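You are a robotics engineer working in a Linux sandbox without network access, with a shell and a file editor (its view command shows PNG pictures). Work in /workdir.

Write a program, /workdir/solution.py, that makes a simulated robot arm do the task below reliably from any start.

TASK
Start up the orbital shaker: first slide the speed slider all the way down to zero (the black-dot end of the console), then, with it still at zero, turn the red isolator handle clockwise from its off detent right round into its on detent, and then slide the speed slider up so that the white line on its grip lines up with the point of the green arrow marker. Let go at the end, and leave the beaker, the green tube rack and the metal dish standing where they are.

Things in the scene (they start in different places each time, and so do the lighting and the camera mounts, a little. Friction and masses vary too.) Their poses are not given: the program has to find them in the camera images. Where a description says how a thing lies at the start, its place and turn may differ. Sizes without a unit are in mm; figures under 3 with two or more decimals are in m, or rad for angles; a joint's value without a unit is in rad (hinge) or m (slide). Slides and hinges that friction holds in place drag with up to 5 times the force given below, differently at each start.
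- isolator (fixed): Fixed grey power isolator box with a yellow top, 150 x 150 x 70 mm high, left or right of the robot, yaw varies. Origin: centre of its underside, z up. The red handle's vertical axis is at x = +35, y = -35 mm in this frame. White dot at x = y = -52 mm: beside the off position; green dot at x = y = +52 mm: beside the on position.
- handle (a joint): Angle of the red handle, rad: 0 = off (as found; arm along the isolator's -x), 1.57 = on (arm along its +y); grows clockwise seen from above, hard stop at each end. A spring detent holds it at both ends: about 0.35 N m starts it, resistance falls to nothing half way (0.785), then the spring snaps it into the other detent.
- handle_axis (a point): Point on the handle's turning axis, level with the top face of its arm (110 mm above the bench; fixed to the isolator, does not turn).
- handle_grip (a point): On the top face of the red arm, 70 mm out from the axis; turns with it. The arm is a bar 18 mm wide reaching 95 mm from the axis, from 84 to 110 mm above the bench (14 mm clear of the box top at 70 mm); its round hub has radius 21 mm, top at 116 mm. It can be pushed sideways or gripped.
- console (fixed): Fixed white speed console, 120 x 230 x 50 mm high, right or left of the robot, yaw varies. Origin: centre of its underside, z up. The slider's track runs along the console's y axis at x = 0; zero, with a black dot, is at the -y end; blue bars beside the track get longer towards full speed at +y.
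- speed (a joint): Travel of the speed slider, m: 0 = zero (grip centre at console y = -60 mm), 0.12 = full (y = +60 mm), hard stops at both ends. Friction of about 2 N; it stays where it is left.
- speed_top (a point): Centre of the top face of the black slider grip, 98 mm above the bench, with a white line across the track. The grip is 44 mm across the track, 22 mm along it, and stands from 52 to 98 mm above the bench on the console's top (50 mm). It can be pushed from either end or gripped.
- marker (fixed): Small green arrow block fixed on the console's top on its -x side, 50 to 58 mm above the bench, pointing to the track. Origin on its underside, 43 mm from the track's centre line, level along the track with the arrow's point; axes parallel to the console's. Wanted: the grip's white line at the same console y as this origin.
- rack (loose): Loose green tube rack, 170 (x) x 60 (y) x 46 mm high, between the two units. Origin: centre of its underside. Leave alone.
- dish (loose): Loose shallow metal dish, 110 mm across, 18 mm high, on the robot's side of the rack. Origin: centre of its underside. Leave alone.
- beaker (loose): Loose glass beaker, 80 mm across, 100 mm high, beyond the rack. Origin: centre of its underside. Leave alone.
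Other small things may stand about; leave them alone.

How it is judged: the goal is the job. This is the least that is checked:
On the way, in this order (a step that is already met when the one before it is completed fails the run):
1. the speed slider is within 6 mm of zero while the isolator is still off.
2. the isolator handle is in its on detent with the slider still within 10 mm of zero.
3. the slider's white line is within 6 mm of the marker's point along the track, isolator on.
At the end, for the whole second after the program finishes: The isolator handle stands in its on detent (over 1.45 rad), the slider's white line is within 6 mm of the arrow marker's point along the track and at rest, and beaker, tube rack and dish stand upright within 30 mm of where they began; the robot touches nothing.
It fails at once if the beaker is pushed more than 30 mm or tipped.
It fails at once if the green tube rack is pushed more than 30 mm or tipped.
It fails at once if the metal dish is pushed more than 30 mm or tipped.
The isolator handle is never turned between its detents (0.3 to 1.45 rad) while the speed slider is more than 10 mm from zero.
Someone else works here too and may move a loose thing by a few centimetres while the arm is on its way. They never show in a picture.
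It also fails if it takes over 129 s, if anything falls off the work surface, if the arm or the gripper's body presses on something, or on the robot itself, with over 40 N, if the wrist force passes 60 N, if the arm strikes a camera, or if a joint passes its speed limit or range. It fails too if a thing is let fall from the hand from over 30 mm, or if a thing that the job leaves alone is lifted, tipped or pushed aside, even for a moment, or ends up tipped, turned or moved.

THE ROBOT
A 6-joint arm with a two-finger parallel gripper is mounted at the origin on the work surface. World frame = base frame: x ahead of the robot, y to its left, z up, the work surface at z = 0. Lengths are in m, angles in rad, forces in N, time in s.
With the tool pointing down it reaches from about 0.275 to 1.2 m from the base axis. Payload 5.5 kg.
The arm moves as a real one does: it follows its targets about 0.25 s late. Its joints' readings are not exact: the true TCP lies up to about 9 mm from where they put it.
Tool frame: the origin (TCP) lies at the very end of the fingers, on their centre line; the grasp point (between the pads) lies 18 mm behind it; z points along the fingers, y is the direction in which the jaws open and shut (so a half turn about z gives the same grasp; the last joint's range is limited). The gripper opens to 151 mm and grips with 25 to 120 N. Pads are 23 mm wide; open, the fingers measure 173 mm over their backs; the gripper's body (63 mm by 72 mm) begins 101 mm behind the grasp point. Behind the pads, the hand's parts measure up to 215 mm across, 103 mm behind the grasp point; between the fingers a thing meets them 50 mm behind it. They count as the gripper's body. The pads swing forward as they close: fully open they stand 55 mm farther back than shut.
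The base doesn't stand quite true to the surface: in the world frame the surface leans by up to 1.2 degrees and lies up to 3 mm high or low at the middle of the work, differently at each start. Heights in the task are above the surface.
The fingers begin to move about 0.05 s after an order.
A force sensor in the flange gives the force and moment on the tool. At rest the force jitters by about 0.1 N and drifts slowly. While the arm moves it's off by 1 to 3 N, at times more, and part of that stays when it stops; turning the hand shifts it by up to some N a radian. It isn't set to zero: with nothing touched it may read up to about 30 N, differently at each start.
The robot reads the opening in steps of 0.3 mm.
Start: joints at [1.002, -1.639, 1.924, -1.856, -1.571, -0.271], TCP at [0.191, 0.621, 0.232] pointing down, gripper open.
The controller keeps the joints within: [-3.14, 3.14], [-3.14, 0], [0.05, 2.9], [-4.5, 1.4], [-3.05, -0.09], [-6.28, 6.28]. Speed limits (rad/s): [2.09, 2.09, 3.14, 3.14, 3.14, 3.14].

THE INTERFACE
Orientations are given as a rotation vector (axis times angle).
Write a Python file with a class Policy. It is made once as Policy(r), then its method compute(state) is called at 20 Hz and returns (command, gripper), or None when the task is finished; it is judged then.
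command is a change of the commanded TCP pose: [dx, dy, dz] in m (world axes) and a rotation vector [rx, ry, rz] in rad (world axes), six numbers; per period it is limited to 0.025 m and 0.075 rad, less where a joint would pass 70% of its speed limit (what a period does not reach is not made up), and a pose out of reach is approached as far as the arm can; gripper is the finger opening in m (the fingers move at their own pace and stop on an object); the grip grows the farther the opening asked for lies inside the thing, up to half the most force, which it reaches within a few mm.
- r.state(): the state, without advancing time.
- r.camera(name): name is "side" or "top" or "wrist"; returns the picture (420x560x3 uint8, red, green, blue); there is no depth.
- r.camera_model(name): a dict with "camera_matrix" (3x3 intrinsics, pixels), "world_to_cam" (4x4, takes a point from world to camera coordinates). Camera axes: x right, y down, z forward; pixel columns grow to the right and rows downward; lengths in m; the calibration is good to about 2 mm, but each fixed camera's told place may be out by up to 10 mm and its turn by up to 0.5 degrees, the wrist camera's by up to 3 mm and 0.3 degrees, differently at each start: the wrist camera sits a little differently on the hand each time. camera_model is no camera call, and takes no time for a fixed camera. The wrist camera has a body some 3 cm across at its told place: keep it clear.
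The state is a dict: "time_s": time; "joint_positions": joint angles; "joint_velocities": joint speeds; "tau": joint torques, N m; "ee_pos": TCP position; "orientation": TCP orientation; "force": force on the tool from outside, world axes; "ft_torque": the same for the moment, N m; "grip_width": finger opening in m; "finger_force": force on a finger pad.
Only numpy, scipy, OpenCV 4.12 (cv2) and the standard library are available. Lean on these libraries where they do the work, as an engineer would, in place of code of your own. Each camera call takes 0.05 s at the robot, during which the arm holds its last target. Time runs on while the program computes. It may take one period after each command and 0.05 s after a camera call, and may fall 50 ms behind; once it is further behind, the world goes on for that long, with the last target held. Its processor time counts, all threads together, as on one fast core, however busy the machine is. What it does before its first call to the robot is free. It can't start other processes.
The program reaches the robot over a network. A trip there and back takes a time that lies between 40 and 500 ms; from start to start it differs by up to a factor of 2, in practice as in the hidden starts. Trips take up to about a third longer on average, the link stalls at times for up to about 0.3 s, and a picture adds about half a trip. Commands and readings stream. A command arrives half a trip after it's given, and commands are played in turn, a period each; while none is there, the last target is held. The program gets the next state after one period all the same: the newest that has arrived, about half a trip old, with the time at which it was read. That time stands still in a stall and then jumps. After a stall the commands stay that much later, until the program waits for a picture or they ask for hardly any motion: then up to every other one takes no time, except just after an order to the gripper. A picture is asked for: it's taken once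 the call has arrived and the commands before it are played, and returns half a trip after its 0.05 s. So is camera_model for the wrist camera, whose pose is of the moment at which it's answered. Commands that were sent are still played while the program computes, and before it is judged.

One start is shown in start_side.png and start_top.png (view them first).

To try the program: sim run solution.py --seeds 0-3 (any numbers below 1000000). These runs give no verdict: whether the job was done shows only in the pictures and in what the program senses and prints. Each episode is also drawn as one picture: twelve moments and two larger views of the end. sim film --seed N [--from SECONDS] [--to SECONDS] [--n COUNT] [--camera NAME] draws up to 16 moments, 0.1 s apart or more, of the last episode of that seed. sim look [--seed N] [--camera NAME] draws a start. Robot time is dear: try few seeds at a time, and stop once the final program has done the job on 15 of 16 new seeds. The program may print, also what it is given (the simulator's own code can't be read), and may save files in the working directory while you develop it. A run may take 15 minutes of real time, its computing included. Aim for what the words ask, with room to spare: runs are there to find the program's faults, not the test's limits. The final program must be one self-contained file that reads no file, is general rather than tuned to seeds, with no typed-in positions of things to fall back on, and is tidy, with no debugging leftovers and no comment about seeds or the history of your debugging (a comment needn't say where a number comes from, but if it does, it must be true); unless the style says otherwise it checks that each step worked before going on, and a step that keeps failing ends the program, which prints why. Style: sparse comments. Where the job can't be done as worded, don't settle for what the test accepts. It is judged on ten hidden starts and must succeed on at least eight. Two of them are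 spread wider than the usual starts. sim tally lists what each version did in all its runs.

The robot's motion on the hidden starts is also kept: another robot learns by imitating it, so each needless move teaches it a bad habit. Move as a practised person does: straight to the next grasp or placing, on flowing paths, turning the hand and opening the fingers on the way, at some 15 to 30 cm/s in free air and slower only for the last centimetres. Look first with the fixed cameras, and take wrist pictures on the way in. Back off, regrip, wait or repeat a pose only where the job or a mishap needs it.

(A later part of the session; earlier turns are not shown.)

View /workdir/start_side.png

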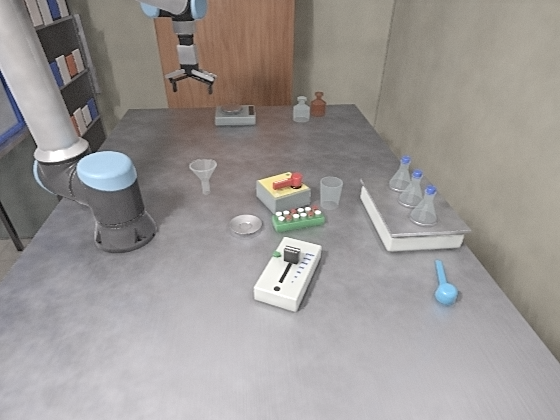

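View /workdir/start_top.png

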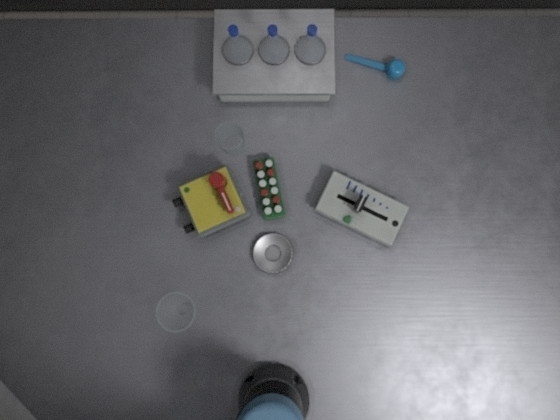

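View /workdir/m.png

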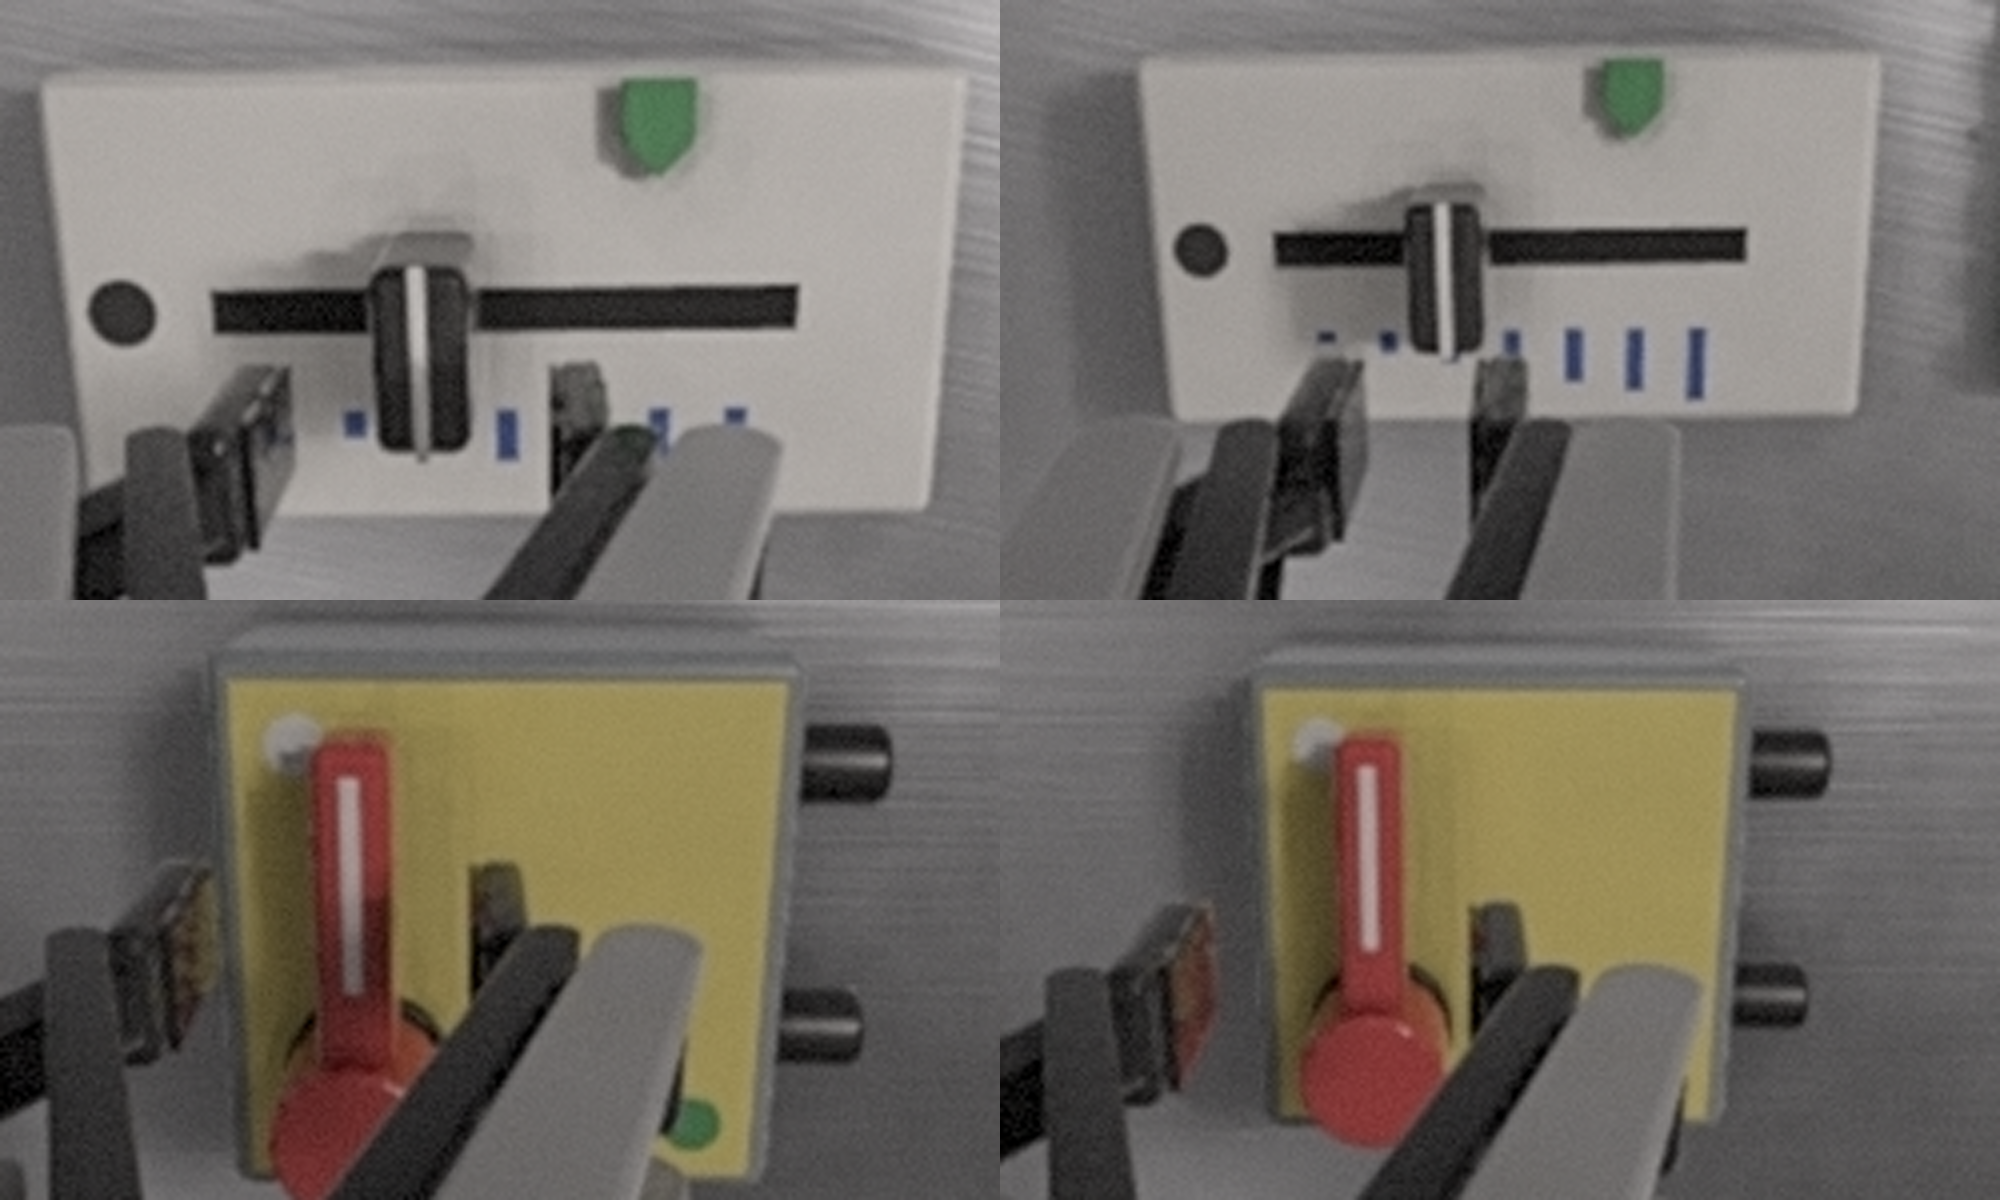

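```bash
cd /workdir; cat > dev/meas.py <<'E'
import pickle,numpy as np,cv2
np.set_printoptions(precision=1,suppress=True,linewidth=160)
shots,log=pickle.load(open('data/p1.pkl','rb')); S={s[0]:s for s in shots}
def ray(m,uv,z):
    T=np.linalg.inv(m['world_to_cam']); d=T[:3,:3]@np.linalg.solve(m['camera_matrix'],[*uv,1]); return T[:3,3]+d*(z-T[2,3])/d[2]
def tri(obs):
    A=np.zeros((3,3));b=np.zeros(3)
    for m,uv in obs:
        T=np.linalg.inv(m['world_to_cam']); d=T[:3,:3]@np.linalg.solve(m['camera_matrix'],[*uv,1]); d/=np.linalg.norm(d); P=np.eye(3)-np.outer(d,d); A+=P; b+=P@T[:3,3]
    return np.linalg.solve(A,b)
px=lambda p,x0,y0:((p[0]%1000)/4+x0-.375,(p[1]%600)/4+y0-.375)
for n,pts in (('c22',[(1141,62),(1880,55),(1858,413),(1172,420),(1200,250),(1274,250),(1746,244),(1510,230),(1510,263),(1327,332),(1696,328),(1696,400),(1632,138),(1603,59),(1663,58)]),('c125',[(42,82),(965,72),(928,510),(85,515),(122,313),(213,312),(797,306),(600,287),(600,331),(355,410),(735,408),(507,460),(657,175),(621,79),(697,78)])):
  for z in (0.05,0.045):
    P=np.array([ray(S[n][2],px(p,150,120),z) for p in pts])[:,:2]*1000
    ey=P[6]-P[5]; ey/=np.linalg.norm(ey); ex=np.array([ey[1],-ey[0]]); c=(P[5]+P[6])/2
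    print(n,z,c,np.degrees(np.arctan2(ex[1],ex[0]))); print(((P-c)@np.array([ex,ey]).T).T)
for n,y0,pts in (('i145',145,[(228,681),(789,684),(750,1176),(253,1172),(292,743),(693,1124),(347,778),(352,995),(338,800),(358,800),(350,731)]),('i200',135,[(1261,689),(1737,692),(1707,1120),(1281,1116),(1319,740),(1319,740),(1366,766),(1371,952),(1358,800),(1376,800),(1368,731),(1372,1080)])):
    P=np.array([ray(S[n][2],px(p,170,y0),0.07 if i<6 else .11 if i<11 else .116) for i,p in enumerate(pts)])[:,:2]*1000
    ey=P[1]-P[0]; ey/=np.linalg.norm(ey); ex=np.array([ey[1],-ey[0]]); c=P[:4].mean(0)
    print(n,c);print(((P-c)@np.array([ex,ey]).T).T)
E
python3 dev/meas.py
```

```text
c22 0.05 [ 628.5 -192.8] 12.936492523514378
[[ -60.   -59.1   59.1   58.6   -0.3    0.     0.    -5.6    5.3   28.    28.2   53.7  -34.6  -59.   -59.1]
 [-113.1  115.7  117.1 -116.2 -100.7  -76.7   76.7    0.2   -0.   -61.3   61.3   62.    39.3   30.    48.6]]
c22 0.045 [ 629.6 -192.7] 12.936492523514392
[[ -60.8  -59.9   59.9   59.4   -0.3    0.     0.    -5.7    5.4   28.4   28.6   54.4  -35.1  -59.8  -59.9]
 [-114.6  117.2  118.7 -117.7 -102.1  -77.7   77.7    0.2   -0.   -62.1   62.1   62.8   39.8   30.4   49.2]]
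c125 0.05 [ 628.5 -192.6] 12.803351478232678
[[ -59.8  -59.8   59.4   58.4    0.     0.     0.    -5.7    6.3   28.    28.5   43.1  -35.   -59.   -59. ]
 [-114.   115.3  116.9 -118.3 -101.1  -77.1   77.1   25.1   25.2  -41.1   61.9   -0.2   39.4   30.    48.9]]
c125 0.045 [ 629.9 -192.4] 12.803351478232665
[[ -60.8  -60.8   60.4   59.4    0.     0.     0.    -5.8    6.4   28.4   29.    43.8  -35.6  -60.   -60. ]
 [-115.9  117.3  118.9 -120.3 -102.8  -78.4   78.4   25.5   25.6  -41.8   62.9   -0.2   40.1   30.5   49.7]]
i145 [565.  303.2]
[[-72.1 -72.1  72.4  71.8 -56.1  55.3 -56.8  -3.2 -51.7 -51.7 -67.7]
 [-71.9  71.3  73.  -72.3 -56.2  55.2 -38.4 -38.4 -40.6 -36.  -37.5]]
i200 [564.  302.7]
[[-71.6 -71.6  72.   71.3 -56.3 -56.3 -56.6  -2.8 -47.1 -47.2 -66.1  34.5]
 [-71.8  71.   72.2 -71.3 -54.8 -54.8 -37.6 -37.1 -40.  -35.1 -36.9 -37. ]]
```

```bash
cd /workdir; cat > dev/dyn.py <<'E'
import pickle,numpy as np
from scipy import signal,optimize
shots,log=pickle.load(open('data/p1.pkl','rb'))
t=np.array([l[0]['time_s'] for l in log]);p=np.array([l[0]['ee_pos'] for l in log]);c=np.array([l[1] for l in log])
br=np.r_[0,np.where(np.diff(t)>0.45)[0]+1,len(t)]
for a,b in zip(br[:-1],br[1:]):
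    if b-a<20: continue
    k=np.argmax(abs(c[a:b,:3].sum(0))); u=np.cumsum(c[a:b,k]); T=np.arange(0,(b-a)*.05+1,.005); U=np.interp(T,np.arange(b-a+1)*.05,np.r_[0,u])
    def f(x):
        y=U
        for tau in x[1:]: al=np.exp(-.005/tau); y=signal.lfilter([1-al],[1,-al],y)
        return (np.interp(t[a:b]-t[a]-x[0],T,y)+p[a,k]-p[a:b,k])*1000
    r=optimize.least_squares(f,[.3,.12,.05],bounds=([0,.002,.002],[2,1,1])); print(a,b,u[-1].round(3),r.x.round(3),abs(r.fun).max().round(2))
E
python3 dev/dyn.py
```

```text
1 95 -0.835 [0.45  0.305 0.01 ] 8.53
95 129 -0.05 [0.656 0.093 0.093] 0.12
129 163 -0.025 [0.537 0.094 0.094] 0.22
163 197 -0.074 [0.545 0.166 0.034] 0.52
197 231 0.074 [0.502 0.121 0.121] 0.8
231 305 0.474 [0.431 0.145 0.145] 2.46
305 339 -0.055 [0.518 0.183 0.183] 3.46
339 392 0.07 [0.602 0.12  0.12 ] 0.61
```

```bash
cd /workdir; cat > solution.py <<'E'
"""Start the orbital shaker: slider to zero, isolator on, slider up to the marker."""
import cv2
import numpy as np
from scipy.interpolate import BSpline
from scipy.ndimage import gaussian_filter1d, maximum_filter1d
from scipy.optimize import least_squares
from scipy.spatial.transform import Rotation

cv2.setNumThreads(1)

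# Geometry in each unit's own frame, m.
CONSOLE_TOP, MARKER_MID, GRIP_TOP = 0.050, 0.054, 0.098
ZERO_Y, FULL_Y = -0.060, 0.060
TRACK_HALF_WIDTH, TRACK_HALF_LENGTH = 0.006, 0.075
DOT_Y, DOT_RADIUS = -0.0985, 0.008
BAR_X, BAR_HALF_WIDTH = 0.0275, 0.0025
BARS = [(-0.060 + 0.020 * i, 0.004 + 0.0036 * i) for i in range(7)]
PLATE_TOP, PLATE_HALF = 0.071, 0.068
HANDLE_TOP, HANDLE_AXIS, HANDLE_REACH = 0.110, np.array([0.035, -0.035, 0.0]), 0.070
ON = np.pi / 2

# Free-air heights of the TCP in the world, and working heights in a unit's frame.
TRAVEL_Z, SLIDER_HOVER_Z, HANDLE_HOVER_Z = 0.205, 0.165, 0.180
SLIDER_HOLD_Z, HANDLE_HOLD_Z = 0.072, 0.090

# The holds leave a little play, so that the stiff arm never fights a unit's own guide.
OPEN, SLIDER_HOLD, HANDLE_HOLD = 0.046, 0.023, 0.022

DT = 0.05
FREE_SPEED, WORK_SPEED, CONTACT_SPEED = 0.28, 0.15, 0.05
ACCEL, YAW_RATE, LEAD = 0.6, 1.1, 0.09
FORCE_LIMIT = 30.0
TRIES = 3


class StepFailed(Exception):
    pass


class Blocked(Exception):
    pass


def stack(x, y, z):
    return np.stack(np.broadcast_arrays(x, y, z), axis=-1).astype(float)


def wrap(angle):
    return (angle + np.pi) % (2 * np.pi) - np.pi


def peak(values):
    """Interpolated index and height of the maximum along the last axis."""
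    i = np.argmax(values[..., 1:-1], axis=-1)[..., None] + 1
    a, b, c = (np.take_along_axis(values, i + k, -1)[..., 0] for k in (-1, 0, 1))
    shift = 0.5 * (a - c) / np.minimum(a - 2 * b + c, -1e-9)
    return i[..., 0] + np.clip(shift, -1, 1), b


class Frame:
    """Pose of a unit: x, y, z, lean about x and y, yaw."""

    def __init__(self, params):
        self.params = np.array(params, float)
        self.yaw = self.params[5]
        self.rot = Rotation.from_euler("ZYX", [0, 0, 0]).as_matrix()
        self.rot = Rotation.from_euler("zyx", self.params[:2:-1]).as_matrix()

    def __call__(self, points):
        return np.asarray(points) @ self.rot.T + self.params[:3]

    def local(self, point):
        return (point - self.params[:3]) @ self.rot


class View:
    """A picture that is read at world points."""

    def __init__(self, image, matrix, world_to_cam, tool_to_world=None):
        red, green, blue = cv2.split(image.astype(np.float32))
        total = red + green + blue + 30
        self.grey = (red + green + blue) / 3
        self.paleness = np.minimum(green, blue)
        self.warmth = (red - blue) / total
        self.greenness = (green - np.maximum(red, blue)) / total
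        self.hsv = cv2.cvtColor(cv2.GaussianBlur(image, (0, 0), 0.8), cv2.COLOR_RGB2HSV)
        self.projection = matrix @ world_to_cam[:3]
        self.centre = np.linalg.inv(world_to_cam)[:3, 3]
        self.tool_to_world = tool_to_world

    def project(self, points):
        q = points @ self.projection[:, :3].T + self.projection[:, 3]
        return q[..., :2] / q[..., 2:]

    def on_plane(self, pixels, z):
        pixels = np.asarray(pixels, float)
        rays = stack(pixels[..., 0], pixels[..., 1], 1) @ np.linalg.inv(self.projection[:, :3]).T
        return self.centre + rays * (z - self.centre[2]) / rays[..., 2:]

    @staticmethod
    def read(channel, pixels):
        return cv2.remap(channel, pixels.astype(np.float32), None, cv2.INTER_LINEAR,
                         borderMode=cv2.BORDER_REPLICATE)

    def sample(self, channel, points):
        return self.read(channel, self.project(points))

    def patch(self, channel, frame, z, half_x, half_y, step):
        """The plane at height z of a frame, seen square on: rows along x, columns along y."""
        nx, ny = round(half_x / step), round(half_y / step)
        corner = frame([-nx * step, -ny * step, z])
        plane = np.vstack([np.c_[frame.rot[:, 1] * step, frame.rot[:, 0] * step, corner], [0, 0, 1]])
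        return cv2.warpPerspective(channel, self.projection @ plane, (2 * ny + 1, 2 * nx + 1),
                                   flags=cv2.INTER_LINEAR | cv2.WARP_INVERSE_MAP,
                                   borderMode=cv2.BORDER_REPLICATE)

    def clear_of_hand(self, points):
        """Which points the wrist camera sees past the fingers and their links."""
        rot, tip = self.tool_to_world[:3, :3], self.tool_to_world[:3, 3]
        eye, rays = (self.centre - tip) @ rot, (points - self.centre) @ rot
        x, y, _ = (eye - rays * eye[2] / rays[:, 2:]).T
        return (x > 0.019) | ((x > 0.006) & (np.abs(y) > 0.052))


def line_edge(start, end, normal, z, spacing=0.003):
    count = max(2, round(np.linalg.norm(np.subtract(end, start)) / spacing))
    xy = np.linspace(start, end, count)
    return np.c_[xy, np.full(count, z), np.tile([*normal, 0], (count, 1))]


def console_edges():
    """Edge points of the console's print, with normals from dark to light."""
    w, l, z = TRACK_HALF_WIDTH, TRACK_HALF_LENGTH, CONSOLE_TOP
    a = np.linspace(0, 2 * np.pi, 24, endpoint=False)
    ring = stack(np.cos(a), np.sin(a), 0)
    edges = [np.c_[[0, DOT_Y, z] + DOT_RADIUS * ring, ring]]
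    for s in (-1, 1):
        edges.append(line_edge((s * w, 0.003 - l), (s * w, l - 0.003), (s, 0), z))
        edges.append(line_edge((-0.0035, s * l), (0.0035, s * l), (0, s), z, 0.001))
        for y, length in BARS[1:]:
            y += s * BAR_HALF_WIDTH
            edges.append(line_edge((BAR_X + 0.002, y), (BAR_X + length - 0.002, y), (0, s), z))
    return np.vstack(edges)


def plate_edges():
    """Edge points of the isolator's yellow plate, with normals pointing inwards."""
    h, e = PLATE_HALF, PLATE_HALF - 0.004
    return np.vstack([line_edge((s * h, -e), (s * h, e), (-s, 0), PLATE_TOP) for s in (-1, 1)]
                     + [line_edge((-e, s * h), (e, s * h), (0, -s), PLATE_TOP) for s in (-1, 1)])


def console_template(step):
    fine = step / 5
    nx, ny = round(0.030 / step), round(0.110 / step)
    x, y = np.mgrid[-5 * nx - 2:5 * nx + 3, -5 * ny - 2:5 * ny + 3] * fine
    dark = (np.abs(x) < TRACK_HALF_WIDTH) & (np.abs(y) < TRACK_HALF_LENGTH)
    dark |= np.hypot(x, y - DOT_Y) < DOT_RADIUS
    light = cv2.resize((~dark).astype(np.float32), (2 * ny + 1, 2 * nx + 1), interpolation=cv2.INTER_AREA)
    return cv2.GaussianBlur(light, (0, 0), 0.7)


STEP = 0.002
CONSOLE_EDGES, PLATE_EDGES, CONSOLE_TEMPLATE = console_edges(), plate_edges(), console_template(STEP)


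def match_console(view, guesses, slack_x, slack_y):
    """Best score and frame of the track-and-dot pattern around any of the guessed frames."""
    best = (-1.0, None)
    rows, cols = CONSOLE_TEMPLATE.shape
    nx, ny = round(slack_x / STEP), round(slack_y / STEP)
    for guess in guesses:
        patch = view.patch(view.grey, guess, CONSOLE_TOP, (rows // 2 + nx) * STEP, (cols // 2 + ny) * STEP, STEP)
        _, score, _, (j, i) = cv2.minMaxLoc(cv2.matchTemplate(patch, CONSOLE_TEMPLATE, cv2.TM_CCOEFF_NORMED))
        if score > best[0]:
            best = (score, Frame([*guess([(i - nx) * STEP, (j - ny) * STEP, 0]), *guess.params[3:]]))
    return best


def fit_edges(view, channel, edges, guess, sigma, windows, min_slope):
    """Refine a frame on edges that rise along their normals. Also gives the share of edges that fit."""
    frame, sigma = guess, np.array(sigma)
    for window in windows:
        seen = edges[view.clear_of_hand(frame(edges[:, :3]))]
        pixels = view.project(frame(seen[:, :3]))
        along = view.project(frame(seen[:, :3] + 0.001 * np.cross([0, 0, 1], seen[:, 3:]))) - pixels
        normals = np.c_[-along[:, 1], along[:, 0]] / np.linalg.norm(along, axis=1, keepdims=True)
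        offsets = np.arange(-window - 2, window + 2.1, 0.5)
        if len(seen) < 20:
            return frame, 0.0
        profiles = view.read(channel, pixels[:, None] + offsets[:, None] * normals[:, None])
        index, slope = peak(2 * gaussian_filter1d(profiles, 1.6, order=1)[:, 3:-3])
        found = pixels + (offsets[3] + 0.5 * index)[:, None] * normals
        good = slope > min_slope
        if good.sum() < 20:
            return frame, 0.0

        def misses(scaled):
            model = view.project(Frame(guess.params + scaled * sigma)(seen[good, :3]))
            return np.sum((model - found[good]) * normals[good], axis=1)

        noise = max(0.4, window / 8)
        scaled = least_squares(lambda s: np.r_[misses(s) / noise, s], (frame.params - guess.params) / sigma,
                               loss="soft_l1" if window > 4 else "cauchy", max_nfev=15, ftol=1e-4).x
        frame = Frame(guess.params + scaled * sigma)
    return frame, np.sum(np.abs(misses(scaled)) < 1.0) / len(seen)


def white_line(strips, step):
    """Column and contrast of a thin white line on a dark bar; the rows run along the line."""
    near, far = round(0.004 / step), round(0.007 / step)
    strips = gaussian_filter1d(strips, 0.0008 / step, axis=1)
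    flank = maximum_filter1d(strips, far - near + 1, axis=1)
    shift = (near + far) // 2
    left, right = np.roll(flank, shift, 1), np.roll(flank, -shift, 1)
    contrast = np.median((strips - np.maximum(left, right)) / (strips + 10), axis=0)
    column = far + np.argmax(contrast[far:-far])
    around = np.arange(column - near, column + near + 1)
    profile = np.median(strips[:, around], axis=0)
    weight = np.maximum(profile - 0.5 * (profile.max() + max(profile[0], profile[-1])), 0) + 1e-9
    return weight @ around / weight.sum(), contrast[column]


def slider_y(view, console, low=ZERO_Y, high=FULL_Y):
    """Console y of the grip's white line, or None."""
    step = 0.00025
    ys = np.arange(low - 0.012, high + 0.012, step)
    xs = np.linspace(-0.017, 0.005, 15)[:, None]
    column, contrast = white_line(view.sample(view.grey, console(stack(xs, ys, GRIP_TOP))), step)
    view.dbg = contrast
    return ys[0] + column * step if contrast > 0.25 else None


def marker_y(view, console):
    """Console y of the green arrow, or None."""
    step = 0.0005
    xs, ys = np.arange(-0.056, -0.040, step), np.arange(-0.085, 0.085, step)
    profile = view.sample(view.greenness, console(stack(xs[:, None], ys, MARKER_MID))).mean(axis=0)
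    profile -= np.median(profile)
    centre = ys[np.argmax(gaussian_filter1d(profile, 0.005 / step))]
    weight = np.clip(profile / profile.max() - 0.3, 0, 0.4) * (np.abs(ys - centre) < 0.016)
    return weight @ ys / weight.sum() if profile.max() > 0.04 else None


def handle_point(angle, radius, z):
    return HANDLE_AXIS + stack(-radius * np.cos(angle), radius * np.sin(angle), z)


def handle_angle(view, isolator, low, high):
    """Angle of the white stripe on the handle's arm, or None."""
    step = 0.004
    angles = np.arange(low - 0.2, high + 0.2, step)
    radii = np.linspace(0.055, 0.080, 15)[:, None]
    strips = view.sample(view.paleness, isolator(handle_point(angles, radii, HANDLE_TOP)))
    column, contrast = white_line(strips, step * radii.mean())
    view.dbg = contrast
    return angles[0] + column * step if contrast > 0.2 else None


def blobs(mask):
    contours, _ = cv2.findContours(mask.astype(np.uint8), cv2.RETR_EXTERNAL, cv2.CHAIN_APPROX_NONE)
    return [c[:, 0] for c in contours if len(c) > 4]


def rough_console(view):
    """Console frame and slider y from the top camera, searched around each small green spot."""
    guesses = []
    for blob in blobs(cv2.GaussianBlur(view.greenness, (0, 0), 1.0) > 0.045):
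        outline = view.on_plane(blob, MARKER_MID)
        if 0.008 < np.ptp(outline, axis=0).max() < 0.045:
            x, y, _ = outline.mean(axis=0)
            guesses += [Frame([x + 0.047 * np.cos(a), y + 0.047 * np.sin(a), 0, 0, 0, a])
                        for a in np.radians(np.arange(-180, 180, 6))]
    _, console = match_console(view, guesses, 0.010, 0.064)
    if console is None:
        return None
    turns = [Frame(console.params + [0, 0, 0, 0, 0, a]) for a in np.radians(np.arange(-4, 4.1, 1))]
    score, console = match_console(view, turns, 0.006, 0.006)
    view.dbg = score
    if score < 0.5:
        return None
    ys = np.arange(ZERO_Y - 0.01, FULL_Y + 0.01, STEP)
    xs = np.array([-0.019, -0.016, -0.013, 0.013, 0.016, 0.019])[:, None]
    profile = view.sample(view.grey, console(stack(xs, ys, GRIP_TOP))).mean(axis=0)
    return console, np.clip(ys[np.argmin(gaussian_filter1d(profile, 0.008 / STEP))], ZERO_Y, FULL_Y)


def rough_isolator(view):
    """Isolator frame from the top camera: a yellow square, oriented by its red handle."""
    hue, saturation, _ = cv2.split(view.hsv)
    yellow = (hue >= 12) & (hue <= 40) & (saturation > 80)
    red = (((hue < 9) | (hue > 168)) & (saturation > 70)).astype(np.float32)
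    handle = handle_point(0.0, np.linspace(-0.012, 0.085, 25), HANDLE_TOP)[None]
    best = (0.4, None)
    for blob in blobs(yellow):
        (x, y), size, degrees = cv2.minAreaRect(view.on_plane(blob, PLATE_TOP)[:, :2].astype(np.float32))
        if min(size) < 0.085 or not 0.11 < max(size) < 0.17:
            continue
        for yaw in wrap(np.radians(degrees + 90 * np.arange(4))):
            frame = Frame([x, y, 0, 0, 0, yaw])
            # The handle can hide the plate's -x and -y margins, never the +y edge.
            frame = Frame([*frame([0, (np.ptp(frame.local(view.on_plane(blob, PLATE_TOP))[:, 1]) / 2) - PLATE_HALF, 0]), 0, 0, yaw])
            score = view.sample(red, frame(handle)).mean()
            if score > best[0]:
                best = (score, frame)
    view.dbg = best[0]
    return best[1]


def fine_console(view, rough):
    guesses = [Frame(rough.params + [0, 0, z, 0, 0, a])
               for z in (-0.018, -0.006, 0.006, 0.018) for a in np.radians([-3, -1, 1, 3])]
    _, guess = match_console(view, guesses, 0.04, 0.04)
    guess = Frame([*guess.params[:3], 0, 0, guess.yaw])
    return fit_edges(view, view.grey, CONSOLE_EDGES, guess, [0.01, 0.01, 0.015, 0.008, 0.008, 0.05], (6, 3, 2), 6)


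def fine_isolator(view, rough):
    return fit_edges(view, view.warmth, PLATE_EDGES, rough, [0.03, 0.03, 0.02, 0.004, 0.004, 0.08], (36, 10, 3, 2), 0.015)
E
cat > dev/v1.py <<'E'
import sys,pickle,time; sys.path.insert(0,'/workdir')
from solution import *
np.set_printoptions(precision=4,suppress=True,linewidth=160)
K=np.array([[436.7969,0,283.9],[0,436.7969,208.0159],[0,0,1]]);T=np.array([[-0.0102,-0.9999,-0.0095,-0.0304],[-0.9908,0.0114,-0.1345,0.5359],[0.1346,0.008,-0.9909,1.1644],[0,0,0,1]])
out=[]
for s in range(40):
    im=cv2.imread(f'data/top/{s}.png'); v=View(im[...,::-1].copy(),K,T); t=time.time()
    c,y=rough_console(v); d=v.dbg; i=rough_isolator(v); print(s,c.params[[0,1,5]],round(y,3),round(d,2),i.params[[0,1,5]],round(v.dbg,2),round(time.time()-t,2))
    if s==0: c0,i0=c,i
    im=cv2.resize(im,None,fx=2,fy=2)
    for P in (c([[0,DOT_Y,.05],[0,.075,.05],[0,y,.098],[.06,.115,.05],[-.06,-.115,.05]]),i([[.035,-.035,.116],[-.06,-.035,.11],[.052,.052,.07],[-.068,.068,.07]])):
        for u in v.project(P): cv2.circle(im,tuple(np.round(u*2+.5).astype(int)),3,(255,255,0),-1)
    out.append(im[230:600,200:920])
cv2.imwrite('m.png',cv2.resize(np.vstack([np.hstack(out[i:i+4]) for i in range(0,40,4)]),None,fx=.6,fy=.6,interpolation=cv2.INTER_AREA))
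shots,log=pickle.load(open('data/p1.pkl','rb'))
for n,im,m,st in shots[1:]:
    Tt=np.eye(4); Tt[:3,:3]=Rotation.from_rotvec(st['orientation']).as_matrix(); Tt[:3,3]=st['ee_pos']
    v=View(im,m['camera_matrix'],m['world_to_cam'],Tt); t=time.time()
    if n[0]=='c':
        f,q=fine_console(v,c0); print(n,f.params,q,slider_y(v,f),v.dbg,marker_y(v,f),time.time()-t)
    else:
        f,q=fine_isolator(v,i0); print(n,f.params,q,handle_angle(v,f,0,ON),v.dbg,time.time()-t)
E
python3 dev/v1.py
```

View /workdir/m.png

```text
0 [ 0.6269 -0.1896  0.2269] -0.026 0.79 [ 0.5624  0.3069 -0.0112] 0.93 0.34
1 [ 0.5704  0.3462 -0.0698] 0.026 0.72 [ 0.4466 -0.2068  0.6565] 0.99 0.17
2 [ 0.5866 -0.227  -0.4712] 0.018 0.77 [ 0.6352  0.2468 -0.1615] 0.67 0.25
3 [ 0.4805  0.2064 -0.384 ] 0.01 0.73 [ 0.4372 -0.2162  0.3842] 1.0 0.12
4 [ 0.572  -0.3225 -0.3491] 0.05 0.79 [ 0.5184  0.1419 -0.7022] 1.0 0.26
5 [ 0.4597  0.244  -0.4363] 0.04 0.75 [ 0.4561 -0.2766 -0.0984] 0.86 0.3
6 [ 0.563  -0.2048 -0.192 ] 0.056 0.78 [0.5083 0.1933 0.1641] 1.0 0.17
7 [0.6114 0.1514 0.2793] 0.006 0.78 [ 0.4651 -0.3408 -0.7941] 0.98 0.25
8 [ 0.538  -0.2351 -0.1745] 0.004 0.73 [ 0.4623  0.2263 -0.0649] 0.92 0.17
9 [0.5935 0.1972 0.4363] 0.03 0.76 [ 0.4935 -0.3029 -0.2209] 0.97 0.14
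10 [ 0.5035 -0.3216  0.3142] 0.04 0.78 [ 0.5583  0.2902 -0.1215] 0.88 0.11
11 [ 0.5057 -0.2967 -0.3665] 0.012 0.77 [ 0.4688  0.0973 -0.3006] 1.0 0.11
12 [ 0.4525  0.3203 -0.4014] -0.012 0.78 [ 0.575  -0.1779 -0.4508] 0.67 0.25
Traceback (most recent call last):
  File "/workdir/dev/v1.py", line 8, in <module>
    c,y=rough_console(v); d=v.dbg; i=rough_isolator(v); print(s,c.params[[0,1,5]],round(y,3),round(d,2),i.params[[0,1,5]],round(v.dbg,2),round(time.time()-t,2))
    ^^^
TypeError: cannot unpack non-iterable NoneType object
```

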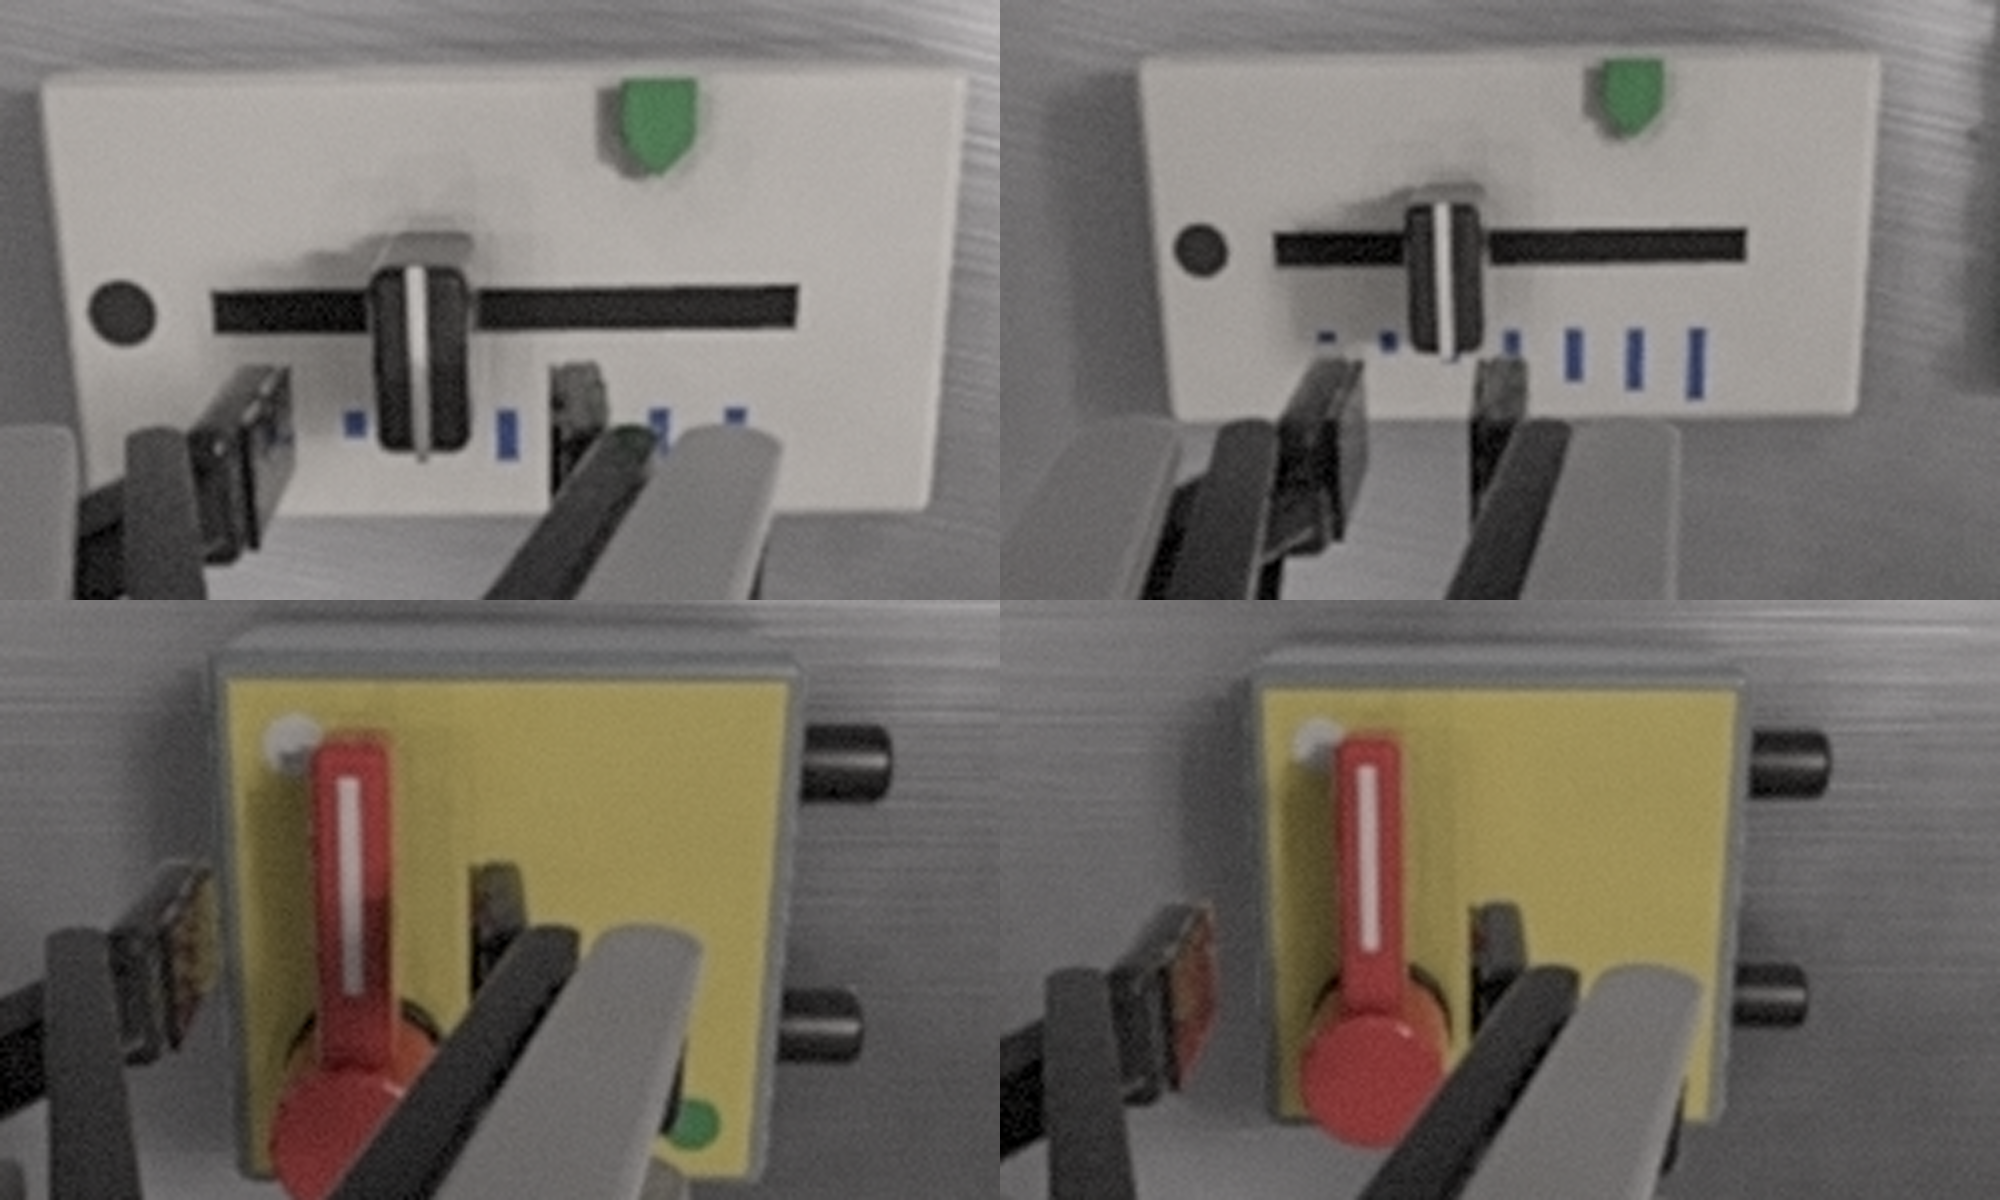

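```bash
cd /workdir; python3 - <<'E'
s=open('solution.py').read()
s=s.replace('''        red, green, blue = cv2.split(image.astype(np.float32))
''','''        tint = np.median(image[:210:4, ::4].reshape(-1, 3), axis=0) + 1
        image = np.clip(image * (tint.mean() / tint).astype(np.float32), 0, 255)
        red, green, blue = cv2.split(image)
''')
s=s.replace("cv2.GaussianBlur(image, (0, 0), 0.8), cv2","cv2.GaussianBlur(image, (0, 0), 0.8).astype(np.uint8), cv2")
s=s.replace('''        rot, tip = self.tool_to''','''        if self.tool_to_world is None:
            return np.ones(len(points), bool)
        rot, tip = self.tool_to''')
a=s.index("        for yaw in wrap(np.radians(degrees"); b=s.index("            score = view.sample(red")
s=s[:a]+'''        square, _ = fit_edges(view, view.warmth, PLATE_EDGES, Frame([x, y, 0, 0, 0, np.radians(degrees)]),
                              [0.02, 0.02, 0.005, 0.001, 0.001, 0.1], (8, 3), 0.015)
        for yaw in wrap(square.yaw + ON * np.arange(4)):
            frame = Frame([*square.params[:2], 0, 0, 0, yaw])
'''+s[b:]
s=s.replace('''        self.rot = Rotation.from_euler("ZYX", [0, 0, 0]).as_matrix()\n''','')
open('solution.py','w').write(s)
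E
python3 dev/v1.py
```

View /workdir/m.png

```text
Traceback (most recent call last):
  File "/workdir/dev/v1.py", line 8, in <module>
    c,y=rough_console(v); d=v.dbg; i=rough_isolator(v); print(s,c.params[[0,1,5]],round(y,3),round(d,2),i.params[[0,1,5]],round(v.dbg,2),round(time.time()-t,2))
                                                                                                        ^^^^^^^^
AttributeError: 'NoneType' object has no attribute 'params'
```

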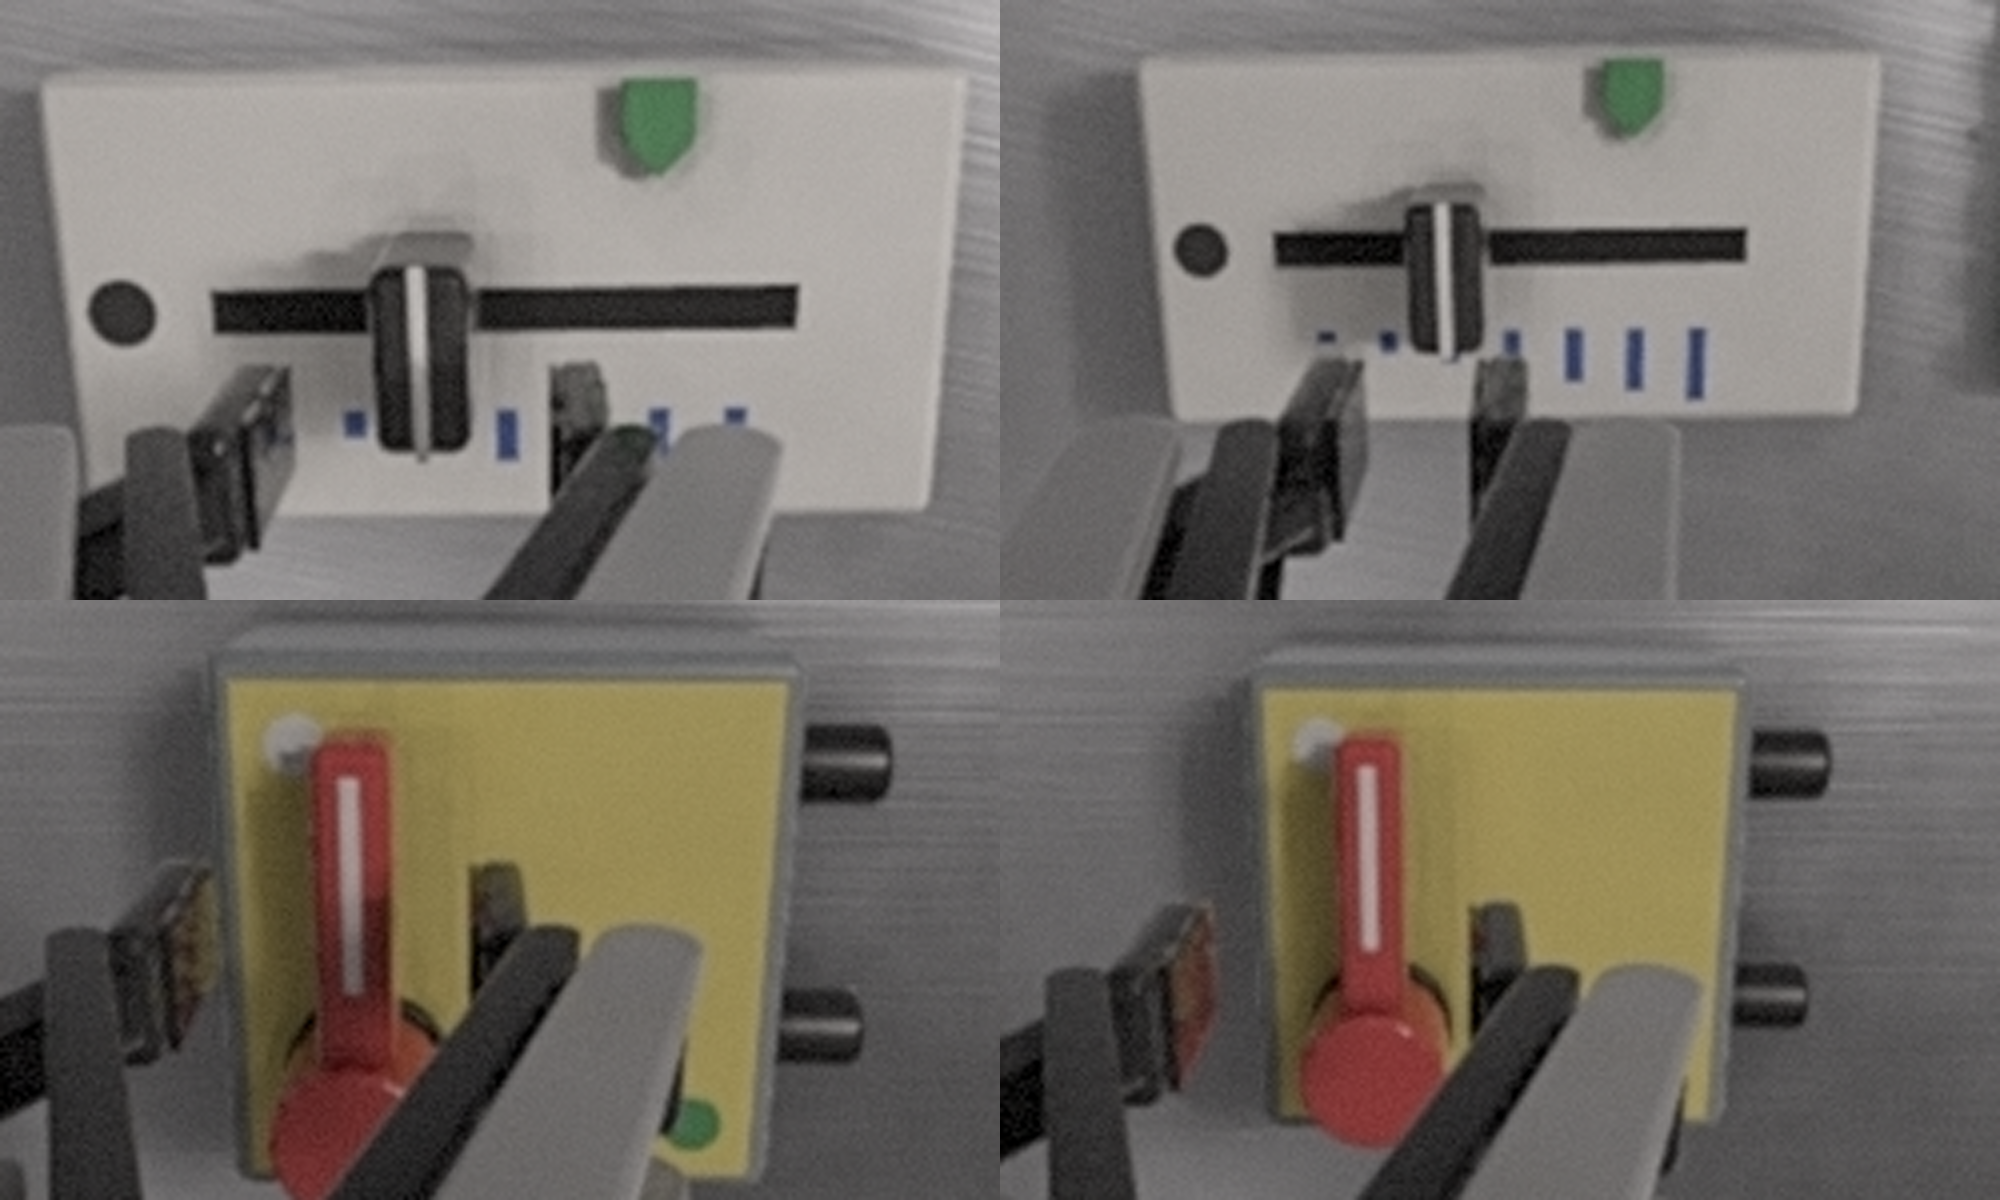

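```bash
cd /workdir; sed -i 's/normals = np.c_\[-along\[:, 1\], along\[:, 0\]\]/XX/' /dev/null; python3 - <<'E'
import numpy as np
# camera looking down: x right = world x, y down = -world y
n=np.array([1,0,0]); t=np.cross([0,0,1],n); a=np.array([t[0],-t[1]]); print(np.array([-a[1],a[0]]))
import sys; sys.path.insert(0,'.')
from solution import *
K=np.array([[436.7969,0,283.9],[0,436.7969,208.0159],[0,0,1]]);T=np.array([[-0.0102,-0.9999,-0.0095,-0.0304],[-0.9908,0.0114,-0.1345,0.5359],[0.1346,0.008,-0.9909,1.1644],[0,0,0,1]])
v=View(cv2.imread('data/top/0.png')[...,::-1].copy(),K,T)
print(rough_isolator(v),v.dbg, v.hsv[200,145],v.hsv[183,166],v.warmth[200,125:140])
for yaw in (0,1.57): 
  f,q=fit_edges(v,v.warmth,PLATE_EDGES,Frame([.562,.307,0,0,0,yaw]),[0.02, 0.02, 0.005, 0.001, 0.001, 0.1], (8, 3), 0.015); print(f.params,q)
print(Frame([0,0,0,.1,0,0]).rot,Frame([0,0,0,0,0,.1]).rot)
E
```

```text
[1 0]
None 0.4 [ 26 138 144] [  1 161 130] [-0.00092965 -0.00131268  0.00189394  0.01920401  0.04372985  0.08227012
  0.1166938   0.1497449   0.17002423  0.19313541  0.20232649  0.20390372
  0.20920762  0.20756117  0.20141412]
[ 5.55479630e-01  2.91786256e-01  4.57161551e-02  1.44303179e-04
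 -6.18529062e-05 -1.46520311e-02] 0.7209302325581395
[ 5.55503089e-01  2.91843502e-01  4.56008465e-02  1.41140033e-04
 -6.23003275e-05  1.55577985e+00] 0.7093023255813954
[[ 1.          0.          0.        ]
 [ 0.          0.99500417 -0.09983342]
 [ 0.          0.09983342  0.99500417]] [[ 0.99500417 -0.09983342  0.        ]
 [ 0.09983342  0.99500417  0.        ]
 [ 0.          0.          1.        ]]
sed: couldn't edit /dev/null: not a regular file
```

```bash
cd /workdir; sed -i 's/\[0.02, 0.02, 0.005, 0.001, 0.001, 0.1\], (8, 3)/[0.02, 0.02, 1e-5, 1e-5, 1e-5, 0.1], (8, 5)/' solution.py; rm m.png; python3 dev/v1.py
```

```text
0 [ 0.6264 -0.1893  0.2269] -0.026 0.8 [0.5619 0.3089 0.0003] 0.48 0.18
1 [ 0.57    0.3464 -0.0698] 0.026 0.72 [ 0.4445 -0.2051  0.6776] 1.0 0.21
2 [ 0.5867 -0.2274 -0.4712] 0.018 0.77 [ 0.6344  0.2469 -0.1379] 0.64 0.42
3 [ 0.479   0.2068 -0.3665] 0.01 0.74 [ 0.4365 -0.2151  0.3945] 1.0 0.19
4 [ 0.5722 -0.3208 -0.3491] 0.048 0.79 [ 0.5196  0.1431 -0.7009] 1.0 0.22
5 [ 0.4612  0.2437 -0.4538] 0.038 0.74 [ 0.4545 -0.2756 -0.1068] 1.0 0.15
6 [ 0.5628 -0.2049 -0.192 ] 0.056 0.78 [0.5089 0.1932 0.1556] 0.93 0.18
7 [0.6117 0.1514 0.2793] 0.006 0.78 [ 0.4648 -0.3392 -0.7692] 1.0 0.28
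8 [ 0.538  -0.2351 -0.1745] 0.004 0.73 [ 0.4606  0.2247 -0.0813] 0.83 0.21
9 [0.5934 0.1972 0.4363] 0.03 0.76 [ 0.4932 -0.3019 -0.2233] 0.99 0.25
10 [ 0.5044 -0.3214  0.2967] 0.04 0.79 [ 0.5575  0.2922 -0.1176] 0.51 0.14
11 [ 0.5057 -0.2967 -0.3665] 0.012 0.77 [ 0.4689  0.0985 -0.3084] 1.0 0.21
12 [ 0.4524  0.3204 -0.4014] -0.012 0.78 [ 0.5755 -0.1755 -0.4403] 0.94 0.28
Traceback (most recent call last):
  File "/workdir/dev/v1.py", line 8, in <module>
    c,y=rough_console(v); d=v.dbg; i=rough_isolator(v); print(s,c.params[[0,1,5]],round(y,3),round(d,2),i.params[[0,1,5]],round(v.dbg,2),round(time.time()-t,2))
    ^^^
TypeError: cannot unpack non-iterable NoneType object
```

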